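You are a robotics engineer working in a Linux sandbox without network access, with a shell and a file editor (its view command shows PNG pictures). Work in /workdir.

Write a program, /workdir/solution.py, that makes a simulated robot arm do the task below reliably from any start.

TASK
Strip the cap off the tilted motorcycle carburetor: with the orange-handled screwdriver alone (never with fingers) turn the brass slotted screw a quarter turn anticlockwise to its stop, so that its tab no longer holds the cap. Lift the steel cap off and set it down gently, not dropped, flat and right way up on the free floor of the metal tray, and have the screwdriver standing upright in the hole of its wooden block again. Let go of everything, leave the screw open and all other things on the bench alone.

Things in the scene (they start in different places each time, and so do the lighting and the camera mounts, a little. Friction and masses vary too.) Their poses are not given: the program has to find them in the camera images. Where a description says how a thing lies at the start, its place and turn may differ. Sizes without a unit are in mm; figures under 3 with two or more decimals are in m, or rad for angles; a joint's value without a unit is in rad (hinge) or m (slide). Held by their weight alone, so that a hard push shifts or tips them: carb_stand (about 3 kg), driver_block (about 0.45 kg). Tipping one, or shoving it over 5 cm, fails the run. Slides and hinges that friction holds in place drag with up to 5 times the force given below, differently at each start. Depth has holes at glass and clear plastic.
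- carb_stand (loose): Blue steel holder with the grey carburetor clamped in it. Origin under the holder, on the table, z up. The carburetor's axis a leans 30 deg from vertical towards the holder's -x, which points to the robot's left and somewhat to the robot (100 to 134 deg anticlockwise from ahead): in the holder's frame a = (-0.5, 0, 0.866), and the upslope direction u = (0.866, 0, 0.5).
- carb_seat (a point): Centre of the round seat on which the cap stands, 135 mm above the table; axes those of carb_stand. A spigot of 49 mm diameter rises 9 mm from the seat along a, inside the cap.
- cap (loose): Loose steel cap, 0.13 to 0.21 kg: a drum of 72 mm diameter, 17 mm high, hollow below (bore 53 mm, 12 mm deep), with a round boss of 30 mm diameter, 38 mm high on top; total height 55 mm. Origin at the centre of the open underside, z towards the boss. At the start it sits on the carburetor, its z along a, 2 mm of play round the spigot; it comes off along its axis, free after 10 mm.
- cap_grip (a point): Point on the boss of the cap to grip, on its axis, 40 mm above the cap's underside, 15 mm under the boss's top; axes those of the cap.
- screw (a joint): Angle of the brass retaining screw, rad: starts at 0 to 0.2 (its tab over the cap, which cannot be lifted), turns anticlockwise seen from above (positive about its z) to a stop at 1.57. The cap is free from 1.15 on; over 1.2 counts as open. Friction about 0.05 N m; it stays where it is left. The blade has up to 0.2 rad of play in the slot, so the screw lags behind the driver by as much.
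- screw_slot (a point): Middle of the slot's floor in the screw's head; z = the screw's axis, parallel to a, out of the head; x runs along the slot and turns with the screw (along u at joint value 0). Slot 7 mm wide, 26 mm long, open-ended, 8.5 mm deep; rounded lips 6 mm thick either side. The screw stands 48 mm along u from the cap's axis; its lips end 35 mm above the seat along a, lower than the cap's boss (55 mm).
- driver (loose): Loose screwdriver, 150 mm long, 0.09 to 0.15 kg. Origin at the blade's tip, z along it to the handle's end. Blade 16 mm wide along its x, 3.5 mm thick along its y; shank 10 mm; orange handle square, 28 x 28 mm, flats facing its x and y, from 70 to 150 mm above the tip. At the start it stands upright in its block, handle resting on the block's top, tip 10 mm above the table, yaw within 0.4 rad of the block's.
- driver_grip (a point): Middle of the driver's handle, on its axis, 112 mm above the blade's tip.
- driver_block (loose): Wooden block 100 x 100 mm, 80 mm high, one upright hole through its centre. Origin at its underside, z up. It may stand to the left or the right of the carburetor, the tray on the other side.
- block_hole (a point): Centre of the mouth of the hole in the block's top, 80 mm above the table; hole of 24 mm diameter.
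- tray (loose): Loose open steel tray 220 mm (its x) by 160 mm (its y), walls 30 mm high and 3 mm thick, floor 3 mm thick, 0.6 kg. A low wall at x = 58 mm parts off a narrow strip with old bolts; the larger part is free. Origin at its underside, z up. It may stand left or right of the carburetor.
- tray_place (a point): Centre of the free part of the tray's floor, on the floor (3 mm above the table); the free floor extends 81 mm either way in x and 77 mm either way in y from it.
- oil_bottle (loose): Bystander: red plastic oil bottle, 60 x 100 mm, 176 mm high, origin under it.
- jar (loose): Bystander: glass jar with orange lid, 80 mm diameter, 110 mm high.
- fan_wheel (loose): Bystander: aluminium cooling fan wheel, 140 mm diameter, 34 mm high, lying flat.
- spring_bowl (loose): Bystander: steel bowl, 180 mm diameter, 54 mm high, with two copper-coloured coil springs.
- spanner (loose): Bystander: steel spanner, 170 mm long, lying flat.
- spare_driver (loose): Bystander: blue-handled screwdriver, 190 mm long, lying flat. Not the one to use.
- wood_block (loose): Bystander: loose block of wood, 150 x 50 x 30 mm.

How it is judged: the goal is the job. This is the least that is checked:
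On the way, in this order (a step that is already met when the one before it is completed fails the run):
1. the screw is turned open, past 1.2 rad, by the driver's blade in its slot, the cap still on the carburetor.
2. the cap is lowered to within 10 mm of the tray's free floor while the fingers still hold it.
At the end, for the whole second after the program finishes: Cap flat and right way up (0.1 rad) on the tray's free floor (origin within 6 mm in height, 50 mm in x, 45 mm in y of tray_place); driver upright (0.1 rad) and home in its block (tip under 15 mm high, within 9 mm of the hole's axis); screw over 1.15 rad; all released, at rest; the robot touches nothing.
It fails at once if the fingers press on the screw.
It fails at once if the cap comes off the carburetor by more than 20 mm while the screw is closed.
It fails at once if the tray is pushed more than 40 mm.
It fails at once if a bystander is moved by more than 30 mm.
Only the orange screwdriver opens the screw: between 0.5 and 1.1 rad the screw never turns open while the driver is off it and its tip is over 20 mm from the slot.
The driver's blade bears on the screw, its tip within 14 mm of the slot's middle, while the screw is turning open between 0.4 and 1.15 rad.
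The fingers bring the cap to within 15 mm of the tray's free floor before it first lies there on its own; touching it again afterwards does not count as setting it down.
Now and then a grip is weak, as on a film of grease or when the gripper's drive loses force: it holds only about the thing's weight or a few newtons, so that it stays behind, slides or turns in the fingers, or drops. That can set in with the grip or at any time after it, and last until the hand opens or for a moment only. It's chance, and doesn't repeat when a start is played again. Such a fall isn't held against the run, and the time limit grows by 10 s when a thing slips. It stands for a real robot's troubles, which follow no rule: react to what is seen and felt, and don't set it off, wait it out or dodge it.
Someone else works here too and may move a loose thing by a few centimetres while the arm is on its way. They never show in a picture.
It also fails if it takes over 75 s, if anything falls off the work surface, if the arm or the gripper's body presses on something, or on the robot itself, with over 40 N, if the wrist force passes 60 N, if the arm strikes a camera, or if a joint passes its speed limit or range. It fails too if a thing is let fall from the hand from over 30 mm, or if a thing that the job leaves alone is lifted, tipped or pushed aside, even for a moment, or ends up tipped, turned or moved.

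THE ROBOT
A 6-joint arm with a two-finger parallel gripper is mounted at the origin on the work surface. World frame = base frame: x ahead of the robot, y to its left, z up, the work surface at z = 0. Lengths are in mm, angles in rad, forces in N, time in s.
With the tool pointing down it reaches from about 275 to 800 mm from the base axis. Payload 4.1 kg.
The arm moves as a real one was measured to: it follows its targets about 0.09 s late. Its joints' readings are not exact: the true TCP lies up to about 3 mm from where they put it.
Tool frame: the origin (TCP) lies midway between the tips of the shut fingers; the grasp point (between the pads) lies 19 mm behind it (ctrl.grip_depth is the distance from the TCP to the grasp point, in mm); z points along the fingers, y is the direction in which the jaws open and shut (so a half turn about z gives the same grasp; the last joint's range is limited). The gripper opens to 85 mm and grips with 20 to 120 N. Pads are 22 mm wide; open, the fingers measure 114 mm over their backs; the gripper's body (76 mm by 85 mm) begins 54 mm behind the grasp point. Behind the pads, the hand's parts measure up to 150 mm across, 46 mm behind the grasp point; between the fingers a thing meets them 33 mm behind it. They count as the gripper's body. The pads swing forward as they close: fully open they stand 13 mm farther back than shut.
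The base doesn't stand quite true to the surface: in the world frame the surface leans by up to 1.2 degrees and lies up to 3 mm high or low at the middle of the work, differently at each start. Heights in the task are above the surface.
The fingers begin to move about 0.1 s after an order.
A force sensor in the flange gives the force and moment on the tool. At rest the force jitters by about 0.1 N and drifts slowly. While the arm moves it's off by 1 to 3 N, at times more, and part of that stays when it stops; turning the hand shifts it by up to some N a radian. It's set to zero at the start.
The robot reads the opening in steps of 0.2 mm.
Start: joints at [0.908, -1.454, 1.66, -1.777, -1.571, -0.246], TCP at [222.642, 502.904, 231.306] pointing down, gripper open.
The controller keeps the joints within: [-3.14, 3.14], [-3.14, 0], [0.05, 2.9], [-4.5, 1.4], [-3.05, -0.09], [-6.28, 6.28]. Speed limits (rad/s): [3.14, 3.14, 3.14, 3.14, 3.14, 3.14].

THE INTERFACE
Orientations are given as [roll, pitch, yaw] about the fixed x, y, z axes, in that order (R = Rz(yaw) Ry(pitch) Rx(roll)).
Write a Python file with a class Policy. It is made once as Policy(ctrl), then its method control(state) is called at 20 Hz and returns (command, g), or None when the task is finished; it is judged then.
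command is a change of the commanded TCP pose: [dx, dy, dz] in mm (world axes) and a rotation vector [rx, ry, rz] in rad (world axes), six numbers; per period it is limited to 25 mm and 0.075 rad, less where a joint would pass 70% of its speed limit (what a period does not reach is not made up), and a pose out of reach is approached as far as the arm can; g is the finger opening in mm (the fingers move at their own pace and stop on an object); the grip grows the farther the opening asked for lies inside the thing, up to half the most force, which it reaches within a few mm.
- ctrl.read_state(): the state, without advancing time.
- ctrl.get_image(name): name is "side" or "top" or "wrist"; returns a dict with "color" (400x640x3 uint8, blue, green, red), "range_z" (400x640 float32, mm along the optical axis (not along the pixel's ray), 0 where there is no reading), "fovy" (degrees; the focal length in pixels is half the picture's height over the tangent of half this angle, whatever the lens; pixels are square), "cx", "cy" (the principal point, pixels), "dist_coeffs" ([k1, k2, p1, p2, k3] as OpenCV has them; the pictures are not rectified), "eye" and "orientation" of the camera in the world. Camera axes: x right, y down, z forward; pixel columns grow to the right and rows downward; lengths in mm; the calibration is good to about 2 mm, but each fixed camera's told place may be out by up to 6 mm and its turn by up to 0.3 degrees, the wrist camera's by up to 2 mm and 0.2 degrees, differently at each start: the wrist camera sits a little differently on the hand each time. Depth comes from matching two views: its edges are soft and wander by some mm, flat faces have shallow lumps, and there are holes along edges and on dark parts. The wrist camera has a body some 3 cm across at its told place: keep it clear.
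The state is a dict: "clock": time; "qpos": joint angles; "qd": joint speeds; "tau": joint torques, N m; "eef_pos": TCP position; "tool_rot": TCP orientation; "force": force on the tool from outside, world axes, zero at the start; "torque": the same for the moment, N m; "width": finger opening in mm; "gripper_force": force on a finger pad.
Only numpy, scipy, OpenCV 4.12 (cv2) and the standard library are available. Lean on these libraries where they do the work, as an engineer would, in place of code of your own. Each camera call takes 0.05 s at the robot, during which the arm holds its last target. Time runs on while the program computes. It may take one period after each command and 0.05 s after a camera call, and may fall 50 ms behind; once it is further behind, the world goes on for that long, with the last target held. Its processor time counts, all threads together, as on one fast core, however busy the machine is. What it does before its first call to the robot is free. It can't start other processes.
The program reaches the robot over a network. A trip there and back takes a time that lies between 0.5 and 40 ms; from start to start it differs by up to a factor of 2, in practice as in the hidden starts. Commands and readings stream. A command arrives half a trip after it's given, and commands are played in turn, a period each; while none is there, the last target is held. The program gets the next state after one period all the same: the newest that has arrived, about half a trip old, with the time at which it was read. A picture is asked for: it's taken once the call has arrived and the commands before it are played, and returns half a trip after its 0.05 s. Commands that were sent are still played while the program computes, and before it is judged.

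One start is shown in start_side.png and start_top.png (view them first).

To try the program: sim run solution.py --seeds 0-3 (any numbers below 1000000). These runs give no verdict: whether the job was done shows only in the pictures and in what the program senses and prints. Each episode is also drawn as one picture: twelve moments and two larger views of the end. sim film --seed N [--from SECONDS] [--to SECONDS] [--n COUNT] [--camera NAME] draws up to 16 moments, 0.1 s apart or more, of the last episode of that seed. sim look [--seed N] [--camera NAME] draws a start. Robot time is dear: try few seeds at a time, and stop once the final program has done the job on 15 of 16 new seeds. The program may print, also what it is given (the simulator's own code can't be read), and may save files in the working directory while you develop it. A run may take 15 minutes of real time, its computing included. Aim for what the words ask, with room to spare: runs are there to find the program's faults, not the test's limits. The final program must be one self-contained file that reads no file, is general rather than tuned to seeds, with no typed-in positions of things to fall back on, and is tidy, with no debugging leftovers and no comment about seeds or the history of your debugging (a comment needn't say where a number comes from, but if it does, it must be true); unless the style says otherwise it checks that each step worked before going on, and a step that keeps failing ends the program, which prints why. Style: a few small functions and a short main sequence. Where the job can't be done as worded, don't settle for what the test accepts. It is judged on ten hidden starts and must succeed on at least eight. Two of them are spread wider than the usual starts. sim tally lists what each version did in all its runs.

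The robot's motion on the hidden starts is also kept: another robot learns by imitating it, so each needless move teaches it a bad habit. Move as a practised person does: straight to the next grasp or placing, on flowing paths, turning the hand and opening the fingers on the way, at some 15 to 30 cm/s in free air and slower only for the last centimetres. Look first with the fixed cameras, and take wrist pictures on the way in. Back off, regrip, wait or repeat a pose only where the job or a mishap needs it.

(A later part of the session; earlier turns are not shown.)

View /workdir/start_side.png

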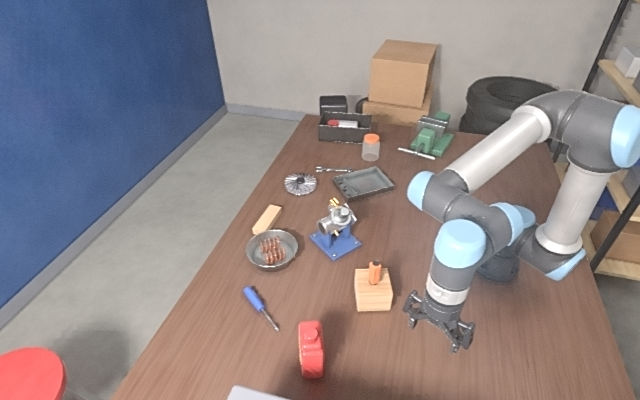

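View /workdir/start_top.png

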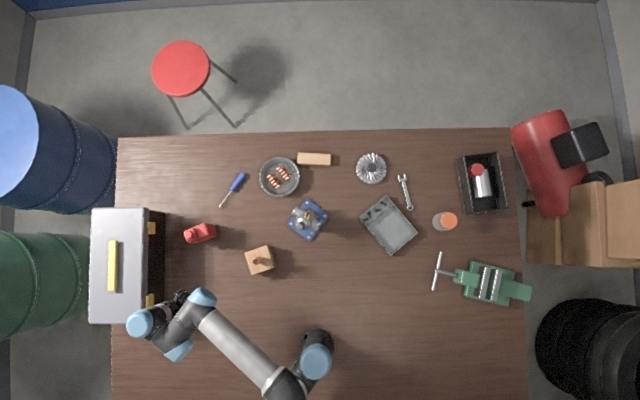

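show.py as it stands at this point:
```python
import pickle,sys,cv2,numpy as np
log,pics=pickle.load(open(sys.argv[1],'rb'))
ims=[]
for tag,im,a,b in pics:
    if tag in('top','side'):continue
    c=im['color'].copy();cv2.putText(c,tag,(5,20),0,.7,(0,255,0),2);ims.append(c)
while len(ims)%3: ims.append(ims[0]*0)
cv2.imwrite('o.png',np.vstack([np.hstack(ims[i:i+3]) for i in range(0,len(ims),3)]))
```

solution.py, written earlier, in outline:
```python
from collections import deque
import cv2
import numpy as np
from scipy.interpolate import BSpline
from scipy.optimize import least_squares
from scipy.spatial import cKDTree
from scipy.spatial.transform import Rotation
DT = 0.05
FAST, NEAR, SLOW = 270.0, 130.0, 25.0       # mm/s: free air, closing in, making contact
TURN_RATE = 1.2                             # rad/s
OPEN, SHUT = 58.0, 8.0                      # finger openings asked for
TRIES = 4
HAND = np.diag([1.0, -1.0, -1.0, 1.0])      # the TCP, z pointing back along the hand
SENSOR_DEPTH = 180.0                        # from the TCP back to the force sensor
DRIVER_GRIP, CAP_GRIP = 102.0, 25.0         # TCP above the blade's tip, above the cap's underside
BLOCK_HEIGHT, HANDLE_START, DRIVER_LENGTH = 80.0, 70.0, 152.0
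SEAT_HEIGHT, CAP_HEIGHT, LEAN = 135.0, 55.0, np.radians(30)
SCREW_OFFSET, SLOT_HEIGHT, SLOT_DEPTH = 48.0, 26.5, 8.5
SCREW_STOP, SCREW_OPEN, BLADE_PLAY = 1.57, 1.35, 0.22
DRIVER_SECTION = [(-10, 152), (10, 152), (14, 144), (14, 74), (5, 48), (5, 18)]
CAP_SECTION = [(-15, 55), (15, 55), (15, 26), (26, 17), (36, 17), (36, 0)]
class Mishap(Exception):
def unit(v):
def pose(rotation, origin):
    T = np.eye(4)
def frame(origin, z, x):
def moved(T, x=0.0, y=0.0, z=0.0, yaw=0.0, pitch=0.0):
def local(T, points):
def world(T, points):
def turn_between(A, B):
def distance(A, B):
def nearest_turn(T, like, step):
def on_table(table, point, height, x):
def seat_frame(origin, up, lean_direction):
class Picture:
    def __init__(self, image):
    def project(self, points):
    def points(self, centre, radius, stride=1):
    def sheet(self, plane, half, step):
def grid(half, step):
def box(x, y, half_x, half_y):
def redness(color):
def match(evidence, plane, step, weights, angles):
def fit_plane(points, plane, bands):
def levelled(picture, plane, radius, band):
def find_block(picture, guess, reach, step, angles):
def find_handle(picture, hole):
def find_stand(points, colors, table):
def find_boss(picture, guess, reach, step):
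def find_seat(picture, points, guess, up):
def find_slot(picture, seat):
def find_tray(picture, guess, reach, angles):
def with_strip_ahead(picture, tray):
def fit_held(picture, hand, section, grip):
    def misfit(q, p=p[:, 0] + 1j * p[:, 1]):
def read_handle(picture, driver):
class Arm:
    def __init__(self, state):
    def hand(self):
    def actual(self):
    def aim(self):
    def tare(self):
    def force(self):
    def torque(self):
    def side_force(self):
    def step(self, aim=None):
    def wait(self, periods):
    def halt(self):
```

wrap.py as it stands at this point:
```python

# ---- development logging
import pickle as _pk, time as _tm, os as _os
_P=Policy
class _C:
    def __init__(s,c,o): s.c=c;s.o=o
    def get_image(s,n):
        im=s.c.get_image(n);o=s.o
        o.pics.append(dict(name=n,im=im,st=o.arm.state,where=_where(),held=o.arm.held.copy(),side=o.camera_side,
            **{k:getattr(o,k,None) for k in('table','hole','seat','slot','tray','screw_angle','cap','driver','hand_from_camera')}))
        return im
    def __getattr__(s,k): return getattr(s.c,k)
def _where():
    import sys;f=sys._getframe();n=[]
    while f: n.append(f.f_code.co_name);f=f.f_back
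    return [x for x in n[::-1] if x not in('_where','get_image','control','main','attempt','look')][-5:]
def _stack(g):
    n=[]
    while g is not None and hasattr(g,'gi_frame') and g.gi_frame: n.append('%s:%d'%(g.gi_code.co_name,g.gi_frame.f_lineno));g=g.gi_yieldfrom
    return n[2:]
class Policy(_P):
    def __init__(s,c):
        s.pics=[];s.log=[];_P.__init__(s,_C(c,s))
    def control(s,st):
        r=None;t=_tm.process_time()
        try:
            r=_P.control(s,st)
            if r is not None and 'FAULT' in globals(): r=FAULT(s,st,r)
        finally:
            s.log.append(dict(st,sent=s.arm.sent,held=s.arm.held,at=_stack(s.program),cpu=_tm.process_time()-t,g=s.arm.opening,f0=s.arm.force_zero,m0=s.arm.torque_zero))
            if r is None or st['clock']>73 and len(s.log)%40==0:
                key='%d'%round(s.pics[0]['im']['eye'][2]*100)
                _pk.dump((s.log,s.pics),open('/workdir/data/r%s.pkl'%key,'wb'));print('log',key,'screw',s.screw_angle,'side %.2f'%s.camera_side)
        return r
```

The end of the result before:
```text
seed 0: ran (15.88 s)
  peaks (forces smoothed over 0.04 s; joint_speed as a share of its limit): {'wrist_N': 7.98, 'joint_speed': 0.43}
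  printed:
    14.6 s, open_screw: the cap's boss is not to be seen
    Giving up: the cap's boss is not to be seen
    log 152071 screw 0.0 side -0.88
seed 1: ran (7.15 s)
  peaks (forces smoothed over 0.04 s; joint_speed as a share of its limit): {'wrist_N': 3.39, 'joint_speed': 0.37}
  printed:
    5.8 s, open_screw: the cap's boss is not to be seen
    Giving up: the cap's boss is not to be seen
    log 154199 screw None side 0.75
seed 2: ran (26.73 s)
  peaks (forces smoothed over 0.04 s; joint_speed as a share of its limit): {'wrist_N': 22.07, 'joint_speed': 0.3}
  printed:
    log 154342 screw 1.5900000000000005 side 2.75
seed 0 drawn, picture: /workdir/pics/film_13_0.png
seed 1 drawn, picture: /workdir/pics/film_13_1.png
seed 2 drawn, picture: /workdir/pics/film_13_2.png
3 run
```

```bash
cd /workdir; cat > show.py <<'E'
import pickle,sys,cv2,numpy as np
ims=[]
for a in sys.argv[1:]:
    k,*r=a.split(':')
    log,pics=pickle.load(open('data/r%s.pkl'%k,'rb'))
    sel=eval('list(range(len(pics)))[%s]'%':'.join(r)) if r else range(2,len(pics))
    for i in np.atleast_1d(sel):
        p=pics[i];c=p['im']['color'].copy();cv2.putText(c,'%s #%d %.1f %s'%(k,i,p['st']['clock'],p['where'][-1]),(5,20),0,.7,(0,255,0),2);ims.append(cv2.resize(c,None,fx=.75,fy=.75,interpolation=cv2.INTER_AREA))
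while len(ims)%4: ims.append(ims[0]*0)
cv2.imwrite('o.png',np.vstack([np.hstack(ims[i:i+4]) for i in range(0,len(ims),4)]))
E
cat > tr.py <<'E'
import pickle,sys,numpy as np
from solution import *
np.set_printoptions(precision=2,suppress=True,linewidth=200)
log,pics=pickle.load(open('data/r%s.pkl'%sys.argv[1],'rb'));t0,t1=map(float,sys.argv[2:4]);k=int(sys.argv[4]) if len(sys.argv)>4 else 1
for l in log[::k]:
    if t0<=l['clock']<=t1:
        R=Rotation.from_euler('xyz',l['tool_rot']).as_matrix()@HAND[:3,:3]
        print('%.2f'%l['clock'],l['eef_pos'].round(1),'%.2f'%l['tool_rot'][2],'F',(R.T@(l['force']-l['f0'])).round(1),'M',R.T@(l['torque']-l['m0']),'w%.1f g%.0f'%(l['width'],l['gripper_force']),'%dms'%(l['cpu']*1000),' '.join(l['at'][-3:-1]))
E
python3 show.py 154342 152071:6: 154199:5:; python3 tr.py 154342 6.5 12.5
```

View /workdir/o.png

View /workdir/pics/film_13_2.png

```text
6.50 [ 492.4 -141.4  323. ] 0.85 F [-1.1 -0.6 -1.7] M [ 0.45 -0.09 -0.03] w27.9 g57 1ms open_screw:595 close_in:553
6.55 [ 495.5 -127.8  326.5] 0.84 F [ 0.  -0.8 -2.4] M [ 0.48 -0.09 -0.02] w27.9 g57 0ms open_screw:595 close_in:553
6.60 [ 498.6 -114.2  329.7] 0.82 F [-1.7 -0.3 -2.2] M [ 0.48 -0.11 -0.01] w27.9 g57 0ms open_screw:595 close_in:553
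6.65 [ 501.8 -100.4  332.5] 0.81 F [-0.8 -0.2 -2.9] M [ 0.55 -0.1  -0.02] w27.9 g57 0ms open_screw:595 close_in:553
6.70 [505.  -86.7 335.1] 0.80 F [ 0.5 -0.3 -2.7] M [ 0.57 -0.12 -0.02] w27.9 g57 0ms open_screw:595 close_in:553
6.75 [508.3 -72.8 337.4] 0.79 F [ 0.8 -0.7 -1.7] M [ 0.59 -0.1  -0.01] w27.9 g57 0ms open_screw:595 close_in:553
6.80 [511.6 -58.9 339.5] 0.78 F [ 1.1 -0.7 -2.2] M [ 0.63 -0.11 -0.  ] w27.9 g57 0ms open_screw:595 close_in:553
6.85 [514.9 -45.  341.6] 0.76 F [ 0.3 -0.6 -1.4] M [ 0.64 -0.12 -0.02] w27.9 g57 0ms open_screw:595 close_in:553
6.90 [518.3 -31.1 343.5] 0.75 F [-1.   0.2 -1.7] M [ 0.68 -0.12 -0.03] w27.9 g57 0ms open_screw:595 close_in:553
6.95 [521.7 -17.2 345.2] 0.74 F [-0.1 -0.2 -1.3] M [ 0.68 -0.12 -0.02] w27.9 g57 0ms open_screw:595 close_in:553
7.00 [525.2  -3.3 346.8] 0.73 F [-0.4 -0.8 -1.9] M [ 0.73 -0.09 -0.03] w27.9 g57 0ms open_screw:595 close_in:553
7.05 [528.8  10.6 348.4] 0.72 F [-0.2  0.3 -1.7] M [ 0.76 -0.11 -0.02] w27.9 g57 0ms open_screw:595 close_in:553
7.10 [532.5  24.5 349.8] 0.70 F [-0.4  0.2 -1. ] M [ 0.78 -0.11 -0.05] w27.9 g57 0ms open_screw:595 close_in:553
7.15 [536.3  38.4 351. ] 0.69 F [ 0.3 -0.9 -1.1] M [ 0.8  -0.1  -0.02] w27.9 g57 0ms open_screw:595 close_in:553
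7.20 [540.2  52.3 352. ] 0.68 F [-0.9  0.4 -1.7] M [ 0.83 -0.1  -0.02] w27.9 g57 1ms open_screw:595 close_in:553
7.25 [544.2  66.2 352.6] 0.67 F [-1.3  0.  -0.8] M [ 0.84 -0.09 -0.02] w27.9 g57 0ms open_screw:595 close_in:553
7.30 [548.5  80.  352.9] 0.66 F [-0.2 -0.6 -1. ] M [ 0.9  -0.08 -0.02] w27.9 g57 34ms close_in:554 see:591
7.43 [557.8 107.5 350. ] 0.63 F [ 1.6  1.5 -1.3] M [ 1.2  -0.4  -0.03] w27.9 g57 91ms open_screw:595 close_in:556
7.48 [559.4 111.  349.4] 0.63 F [-3.  -1.1 -1.8] M [ 0.71  0.23 -0.02] w27.9 g57 0ms open_screw:595 close_in:556
7.53 [562.3 117.3 347.8] 0.62 F [-0.8 -1.2 -1. ] M [ 0.92 -0.05 -0.01] w27.9 g57 0ms open_screw:595 close_in:556
7.58 [565.4 123.9 344.6] 0.62 F [ 0.8 -0.2 -0.3] M [ 1.01 -0.2  -0.04] w27.9 g57 0ms open_screw:595 close_in:556
7.63 [567.8 128.8 340.2] 0.62 F [ 0.6  1.2 -1.2] M [ 1.1  -0.24 -0.02] w27.9 g57 0ms open_screw:595 close_in:556
7.68 [569.4 131.2 335.3] 0.62 F [ 0.3  0.2 -1. ] M [ 1.1  -0.28 -0.02] w27.9 g57 0ms open_screw:595 close_in:556
7.73 [569.8 131.2 329.9] 0.63 F [ 0.8  1.2 -1.5] M [ 1.09 -0.24 -0.01] w27.9 g57 0ms open_screw:595 close_in:556
7.78 [569.4 129.7 324.8] 0.64 F [-0.3  1.6 -1. ] M [ 1.02 -0.15 -0.03] w27.9 g57 0ms open_screw:595 close_in:556
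7.83 [568.6 127.4 319.6] 0.66 F [-0.7 -0.4 -1.4] M [ 1.03 -0.12 -0.01] w27.9 g57 48ms close_in:558 see:591
7.97 [566.6 121.9 307.9] 0.70 F [-1.   0.3 -2.2] M [ 1.09  0.01 -0.02] w27.9 g57 81ms open_screw:596
8.02 [566.7 121.1 306.6] 0.70 F [ 0.4 -0.7  0.4] M [ 0.96 -0.18 -0.01] w27.9 g57 0ms open_screw:596
8.07 [566.6 119.7 303.6] 0.72 F [0.3 0.7 0.7] M [ 0.98 -0.1  -0.01] w27.9 g57 0ms open_screw:596
8.12 [566.4 117.9 299.8] 0.73 F [ 0.1  0.4 -0.6] M [ 1.04 -0.07 -0.01] w27.9 g57 0ms open_screw:596
8.17 [566.4 116.2 296.1] 0.74 F [-0.7  0.1 -2. ] M [ 1.06 -0.04 -0.  ] w27.9 g57 0ms open_screw:596
8.22 [566.6 114.8 293. ] 0.74 F [0. 0. 0.] M [0. 0. 0.] w27.9 g57 0ms open_screw:598 press:434
8.27 [567.1 113.7 290.5] 0.75 F [-0.3  0.3  0.1] M [ 0.    0.01 -0.01] w27.9 g57 0ms open_screw:598 press:434
8.32 [567.7 112.8 288.4] 0.75 F [ 0.5 -0.3 -0.1] M [ 0.   -0.02 -0.02] w27.9 g57 0ms open_screw:598 press:434
8.37 [568.4 112.  286.5] 0.75 F [ 0.3 -0.1  0.5] M [-0.02 -0.03 -0.01] w27.9 g57 0ms open_screw:598 press:434
8.42 [569.  111.3 284.7] 0.75 F [ 0.8 -0.9 -0.2] M [-0.01 -0.03 -0.01] w27.9 g57 0ms open_screw:598 press:434
8.47 [569.6 110.7 283. ] 0.75 F [ 0.9 -1.1 -0.4] M [-0.01 -0.02  0.  ] w27.9 g57 0ms open_screw:598 press:434
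8.52 [570.1 110.1 281.5] 0.75 F [ 0.3 -0.8 -0.1] M [-0.   -0.02 -0.02] w27.9 g57 0ms open_screw:598 press:434
8.57 [570.5 109.6 280.2] 0.75 F [ 0.1 -0.4 -0.3] M [ 0.   -0.03 -0.03] w27.9 g57 0ms open_screw:598 press:434
8.62 [570.9 109.1 279.2] 0.75 F [-0.3 -0.4 -0.2] M [-0.01 -0.03 -0.03] w27.9 g57 0ms open_screw:598 press:434
8.67 [571.2 108.7 278.2] 0.75 F [-0.1 -0.7  0.5] M [ 0.    0.13 -0.01] w27.9 g57 0ms open_screw:598 press:434
8.72 [571.6 108.2 277.3] 0.75 F [-1.  -0.3  0.2] M [0.01 0.42 0.  ] w27.9 g57 0ms open_screw:598 press:434
8.77 [571.9 107.8 276.3] 0.75 F [-1.1 -0.2 -0.3] M [-0.    0.39 -0.01] w27.9 g57 0ms open_screw:598 press:434
8.82 [572.2 107.4 275.5] 0.75 F [-0.8 -1.1 -0.2] M [ 0.    0.39 -0.01] w27.9 g57 0ms open_screw:598 press:434
8.87 [572.4 107.1 274.8] 0.75 F [-0.4 -0.9  0.7] M [-0.    0.41 -0.01] w27.9 g57 0ms open_screw:600 turn_screw:617
8.92 [572.6 106.9 274.3] 0.75 F [-0.7 -0.8 -0. ] M [-0.01  0.42 -0.01] w27.9 g57 0ms open_screw:600 turn_screw:617
8.97 [572.7 106.7 273.9] 0.75 F [-0.4 -0.4 -0.1] M [-0.    0.41 -0.01] w27.9 g57 0ms open_screw:600 turn_screw:617
9.02 [572.8 106.7 273.7] 0.75 F [-0.8 -0.6  0.4] M [-0.02  0.36 -0.01] w27.9 g57 1ms open_screw:600 turn_screw:617
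9.07 [572.8 106.6 273.7] 0.77 F [-0.4 -0.6  0.2] M [-0.06  0.29  0.  ] w27.9 g57 1ms open_screw:600 turn_screw:617
9.12 [572.8 106.7 273.6] 0.78 F [ 0.2 -0.7  0.9] M [-0.05  0.16  0.  ] w27.9 g57 0ms open_screw:600 turn_screw:617
9.17 [572.8 106.7 273.6] 0.81 F [-0.6 -1.  -0.3] M [-0.03  0.09 -0.03] w27.9 g57 0ms open_screw:600 turn_screw:617
9.22 [572.8 106.7 273.6] 0.84 F [-0.4 -0.4 -0.4] M [-0.03  0.33 -0.02] w27.9 g57 0ms open_screw:600 turn_screw:617
9.27 [572.7 106.7 273.5] 0.87 F [-0.8 -0.6 -0.1] M [-0.03  0.55 -0.02] w27.9 g57 0ms open_screw:600 turn_screw:617
9.32 [572.6 106.7 273.5] 0.91 F [-1.9 -0.2  0.6] M [-0.02  0.73 -0.02] w27.9 g57 0ms open_screw:600 turn_screw:617
9.37 [572.5 106.7 273.5] 0.95 F [-1.7  0.   1. ] M [ 0.02  0.99 -0.04] w27.9 g57 0ms open_screw:600 turn_screw:617
9.42 [572.5 106.7 273.4] 0.99 F [-3.   0.   0.7] M [ 0.09  1.18 -0.04] w27.9 g57 0ms open_screw:600 turn_screw:617
9.47 [572.4 106.6 273.4] 1.03 F [-2.9 -0.2  0.5] M [ 0.16  1.4  -0.03] w27.9 g57 0ms open_screw:600 turn_screw:617
9.52 [572.3 106.5 273.4] 1.07 F [-3.9  0.1  0.3] M [ 0.2   1.42 -0.09] w27.9 g58 0ms open_screw:600 turn_screw:617
9.57 [572.2 106.5 273.3] 1.11 F [-3.2 -0.   0.6] M [ 0.23  1.38 -0.22] w27.9 g59 0ms open_screw:600 turn_screw:617
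9.62 [572.1 106.5 273.3] 1.15 F [-2.8  0.2  0.4] M [ 0.2   1.33 -0.23] w27.9 g60 0ms open_screw:600 turn_screw:617
9.67 [572.  106.4 273.3] 1.19 F [-2.1 -0.5  0.3] M [ 0.17  1.29 -0.22] w27.9 g60 0ms open_screw:600 turn_screw:617
9.72 [571.9 106.4 273.3] 1.23 F [-2.5 -1.5  0. ] M [ 0.09  1.22 -0.25] w27.9 g60 0ms open_screw:600 turn_screw:617
9.77 [571.8 106.3 273.3] 1.27 F [-2.3 -0.5 -0.6] M [ 0.03  1.2  -0.22] w27.9 g60 0ms open_screw:600 turn_screw:617
9.82 [571.7 106.2 273.3] 1.32 F [-2.3 -0.1 -1.3] M [-0.03  1.17 -0.23] w27.9 g60 0ms open_screw:600 turn_screw:617
9.87 [571.6 106.2 273.3] 1.36 F [-1.8 -0.9 -1.2] M [-0.07  1.14 -0.23] w27.9 g60 0ms open_screw:600 turn_screw:617
9.92 [571.6 106.1 273.4] 1.40 F [-2.6 -0.8 -1.9] M [-0.14  1.1  -0.22] w27.9 g60 0ms open_screw:600 turn_screw:617
9.97 [571.5 106.1 273.3] 1.45 F [-2.8 -1.5 -1.1] M [-0.19  1.09 -0.24] w27.9 g60 0ms open_screw:600 turn_screw:617
10.02 [571.4 106.  273.3] 1.49 F [-1.8 -1.2 -0.8] M [-0.22  1.09 -0.23] w27.9 g60 0ms open_screw:600 turn_screw:617
10.07 [571.4 106.  273.4] 1.54 F [-2.2 -1.8 -1.4] M [-0.25  1.08 -0.21] w27.9 g60 0ms open_screw:600 turn_screw:617
10.12 [571.3 105.9 273.4] 1.58 F [-2.1 -2.  -2.9] M [-0.28  1.09 -0.21] w27.9 g60 0ms open_screw:600 turn_screw:617
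10.17 [571.3 105.8 273.4] 1.63 F [-2.1 -2.1 -2. ] M [-0.29  1.1  -0.22] w27.9 g60 0ms open_screw:600 turn_screw:617
10.22 [571.2 105.8 273.4] 1.67 F [-2.1 -1.9 -1.6] M [-0.21  1.1  -0.22] w27.9 g60 1ms open_screw:600 turn_screw:617
10.27 [571.2 105.7 273.4] 1.72 F [-2.  -2.  -2.5] M [-0.26  1.1  -0.21] w27.9 g60 0ms open_screw:600 turn_screw:617
10.32 [571.1 105.6 273.4] 1.77 F [-1.7 -2.3 -2.9] M [-0.27  1.11 -0.22] w27.9 g60 0ms open_screw:600 turn_screw:617
10.37 [571.1 105.6 273.5] 1.82 F [-2.3 -1.7 -2.2] M [-0.31  1.1  -0.23] w27.9 g59 1ms open_screw:600 turn_screw:617
10.42 [571.  105.5 273.5] 1.87 F [-2.1 -2.  -2. ] M [-0.33  1.09 -0.21] w27.9 g59 1ms open_screw:600 turn_screw:617
10.47 [571.  105.4 273.5] 1.92 F [-1.5 -1.6 -2.6] M [-0.34  1.11 -0.2 ] w27.9 g59 0ms open_screw:600 turn_screw:617
10.52 [571.  105.4 273.5] 1.97 F [-1.6 -2.6 -2.3] M [-0.35  1.13 -0.2 ] w27.9 g59 0ms open_screw:600 turn_screw:617
10.57 [570.9 105.3 273.5] 2.02 F [-1.8 -2.4 -3. ] M [-0.38  1.13 -0.22] w27.9 g59 0ms open_screw:600 turn_screw:617
10.62 [570.9 105.2 273.6] 2.07 F [-1.7 -2.9 -2.9] M [-0.36  1.13 -0.21] w27.9 g59 0ms open_screw:600 turn_screw:619
10.67 [570.9 105.2 273.6] 2.12 F [-1.6 -3.6 -2.7] M [-0.36  1.14 -0.2 ] w27.9 g59 0ms open_screw:600 turn_screw:619
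10.72 [570.9 105.1 273.6] 2.16 F [-1.6 -3.8 -2.7] M [-0.37  1.14 -0.22] w27.9 g59 0ms open_screw:600 turn_screw:619
10.77 [570.9 105.  273.6] 2.21 F [-2.3 -2.8 -2.9] M [-0.38  1.16 -0.21] w27.9 g59 0ms open_screw:600 turn_screw:619
10.82 [570.9 105.  273.6] 2.25 F [-2.6 -2.3 -3.1] M [-0.38  1.15 -0.2 ] w27.9 g59 0ms open_screw:600 turn_screw:619
10.87 [570.9 104.9 273.7] 2.28 F [-1.9 -2.4 -3. ] M [-0.36  1.16 -0.18] w27.9 g59 0ms open_screw:600 turn_screw:619
10.92 [570.9 104.9 273.7] 2.31 F [-2.5 -2.6 -2.9] M [-0.39  1.15 -0.22] w27.9 g59 1ms open_screw:600 turn_screw:619
10.97 [570.9 104.8 273.8] 2.33 F [-2.  -2.9 -2.8] M [-0.35  1.11 -0.22] w27.9 g59 0ms open_screw:600 turn_screw:619
11.02 [571.  104.8 273.8] 2.35 F [-2.3 -2.2 -2.7] M [-0.33  1.07 -0.21] w27.9 g59 1ms open_screw:600 turn_screw:619
11.07 [571.  104.7 273.8] 2.37 F [-2.  -2.3 -2.6] M [-0.29  1.05 -0.19] w27.9 g59 1ms open_screw:600 turn_screw:619
11.12 [571.  104.7 273.8] 2.38 F [-1.6 -2.5 -2. ] M [-0.29  1.04 -0.2 ] w27.9 g59 0ms open_screw:600 turn_screw:619
11.17 [571.1 104.7 273.9] 2.39 F [-1.5 -2.8 -2.2] M [-0.27  0.99 -0.2 ] w27.9 g59 0ms open_screw:600 turn_screw:619
11.22 [571.1 104.6 273.9] 2.41 F [-1.5 -2.7 -1.8] M [-0.24  0.97 -0.21] w27.9 g59 0ms open_screw:600 turn_screw:619
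11.27 [571.1 104.6 273.9] 2.42 F [-1.7 -2.7 -2.1] M [-0.24  0.93 -0.2 ] w27.9 g59 0ms open_screw:600 turn_screw:619
11.32 [571.1 104.6 273.9] 2.44 F [-1.7 -2.1 -1.7] M [-0.23  0.91 -0.19] w27.9 g59 0ms open_screw:600 turn_screw:619
11.37 [571.1 104.6 273.9] 2.45 F [-1.6 -2.1 -2.2] M [-0.23  0.9  -0.2 ] w27.9 g59 0ms open_screw:600 turn_screw:619
11.42 [571.2 104.5 273.9] 2.47 F [-1.7 -2.6 -1.9] M [-0.24  0.9  -0.2 ] w27.9 g59 1ms open_screw:600 turn_screw:619
11.47 [571.2 104.5 274. ] 2.48 F [-1.4 -2.1 -2.3] M [-0.24  0.87 -0.2 ] w27.9 g59 0ms open_screw:600 turn_screw:619
11.52 [571.2 104.5 274. ] 2.49 F [-1.5 -2.5 -2.8] M [-0.22  0.86 -0.2 ] w27.9 g59 0ms open_screw:600 turn_screw:619
11.57 [571.2 104.5 274. ] 2.51 F [-0.9 -2.2 -2.6] M [-0.22  0.85 -0.19] w27.9 g59 0ms open_screw:600 turn_screw:619
11.62 [571.2 104.4 274. ] 2.52 F [-0.8 -3.  -2.5] M [-0.23  0.86 -0.19] w27.9 g59 1ms open_screw:600 turn_screw:619
11.67 [571.2 104.4 274. ] 2.54 F [-1.3 -2.6 -2.7] M [-0.24  0.82 -0.2 ] w27.9 g59 0ms open_screw:600 turn_screw:619
11.72 [571.2 104.4 274. ] 2.55 F [-1.8 -2.8 -2.3] M [-0.23  0.82 -0.21] w27.9 g59 0ms open_screw:600 turn_screw:619
11.77 [571.3 104.4 274.1] 2.56 F [-1.7 -2.9 -1.9] M [-0.23  0.81 -0.2 ] w27.9 g59 1ms open_screw:600 turn_screw:619
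11.82 [571.3 104.3 274.1] 2.58 F [-2.1 -2.7 -1.9] M [-0.22  0.8  -0.19] w27.9 g59 0ms open_screw:600 turn_screw:619
11.87 [571.3 104.3 274.1] 2.59 F [-1.8 -3.  -2.1] M [-0.23  0.77 -0.22] w27.9 g59 0ms open_screw:600 turn_screw:619
11.92 [571.3 104.3 274.1] 2.61 F [-1.6 -2.6 -1.7] M [-0.23  0.78 -0.2 ] w27.9 g59 0ms open_screw:600 turn_screw:619
11.97 [571.3 104.3 274.1] 2.62 F [-1.6 -2.9 -1.8] M [-0.25  0.78 -0.2 ] w27.9 g59 0ms open_screw:600 turn_screw:619
12.02 [571.3 104.3 274.1] 2.63 F [-1.6 -2.8 -2.3] M [-0.23  0.77 -0.2 ] w27.9 g59 1ms open_screw:600 turn_screw:619
12.07 [571.3 104.3 274.1] 2.65 F [-1.7 -2.9 -2.7] M [-0.25  0.78 -0.21] w27.9 g59 0ms open_screw:600 turn_screw:619
12.12 [571.3 104.2 274.1] 2.66 F [-1.1 -3.1 -2.9] M [-0.25  0.77 -0.19] w27.9 g59 0ms open_screw:600 turn_screw:619
12.17 [571.4 104.2 274.1] 2.68 F [-0.9 -3.6 -2.7] M [-0.25  0.79 -0.19] w27.9 g59 0ms open_screw:600 turn_screw:619
12.22 [571.4 104.2 274.2] 2.69 F [-1.8 -2.9 -2.3] M [-0.24  0.77 -0.2 ] w27.9 g59 0ms open_screw:601
12.27 [571.4 104.2 274.2] 2.70 F [-1.6 -2.8 -2.5] M [-0.26  0.75 -0.2 ] w27.9 g59 0ms open_screw:601
12.32 [571.4 104.2 274.2] 2.71 F [-1.5 -2.9 -3.1] M [-0.33  0.79 -0.24] w27.9 g60 1ms open_screw:601
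12.37 [571.3 104.3 274.3] 2.72 F [-1.6 -3.3 -4.9] M [-0.38  0.82 -0.25] w27.9 g60 0ms open_screw:602
12.42 [571.2 104.3 274.3] 2.72 F [-2.  -3.1 -6.6] M [-0.33  0.88 -0.2 ] w27.9 g59 0ms open_screw:602
12.47 [571.  104.5 274.8] 2.70 F [-1.8 -1.8 -6.7] M [-0.03  0.89 -0.17] w27.9 g59 0ms open_screw:602
```

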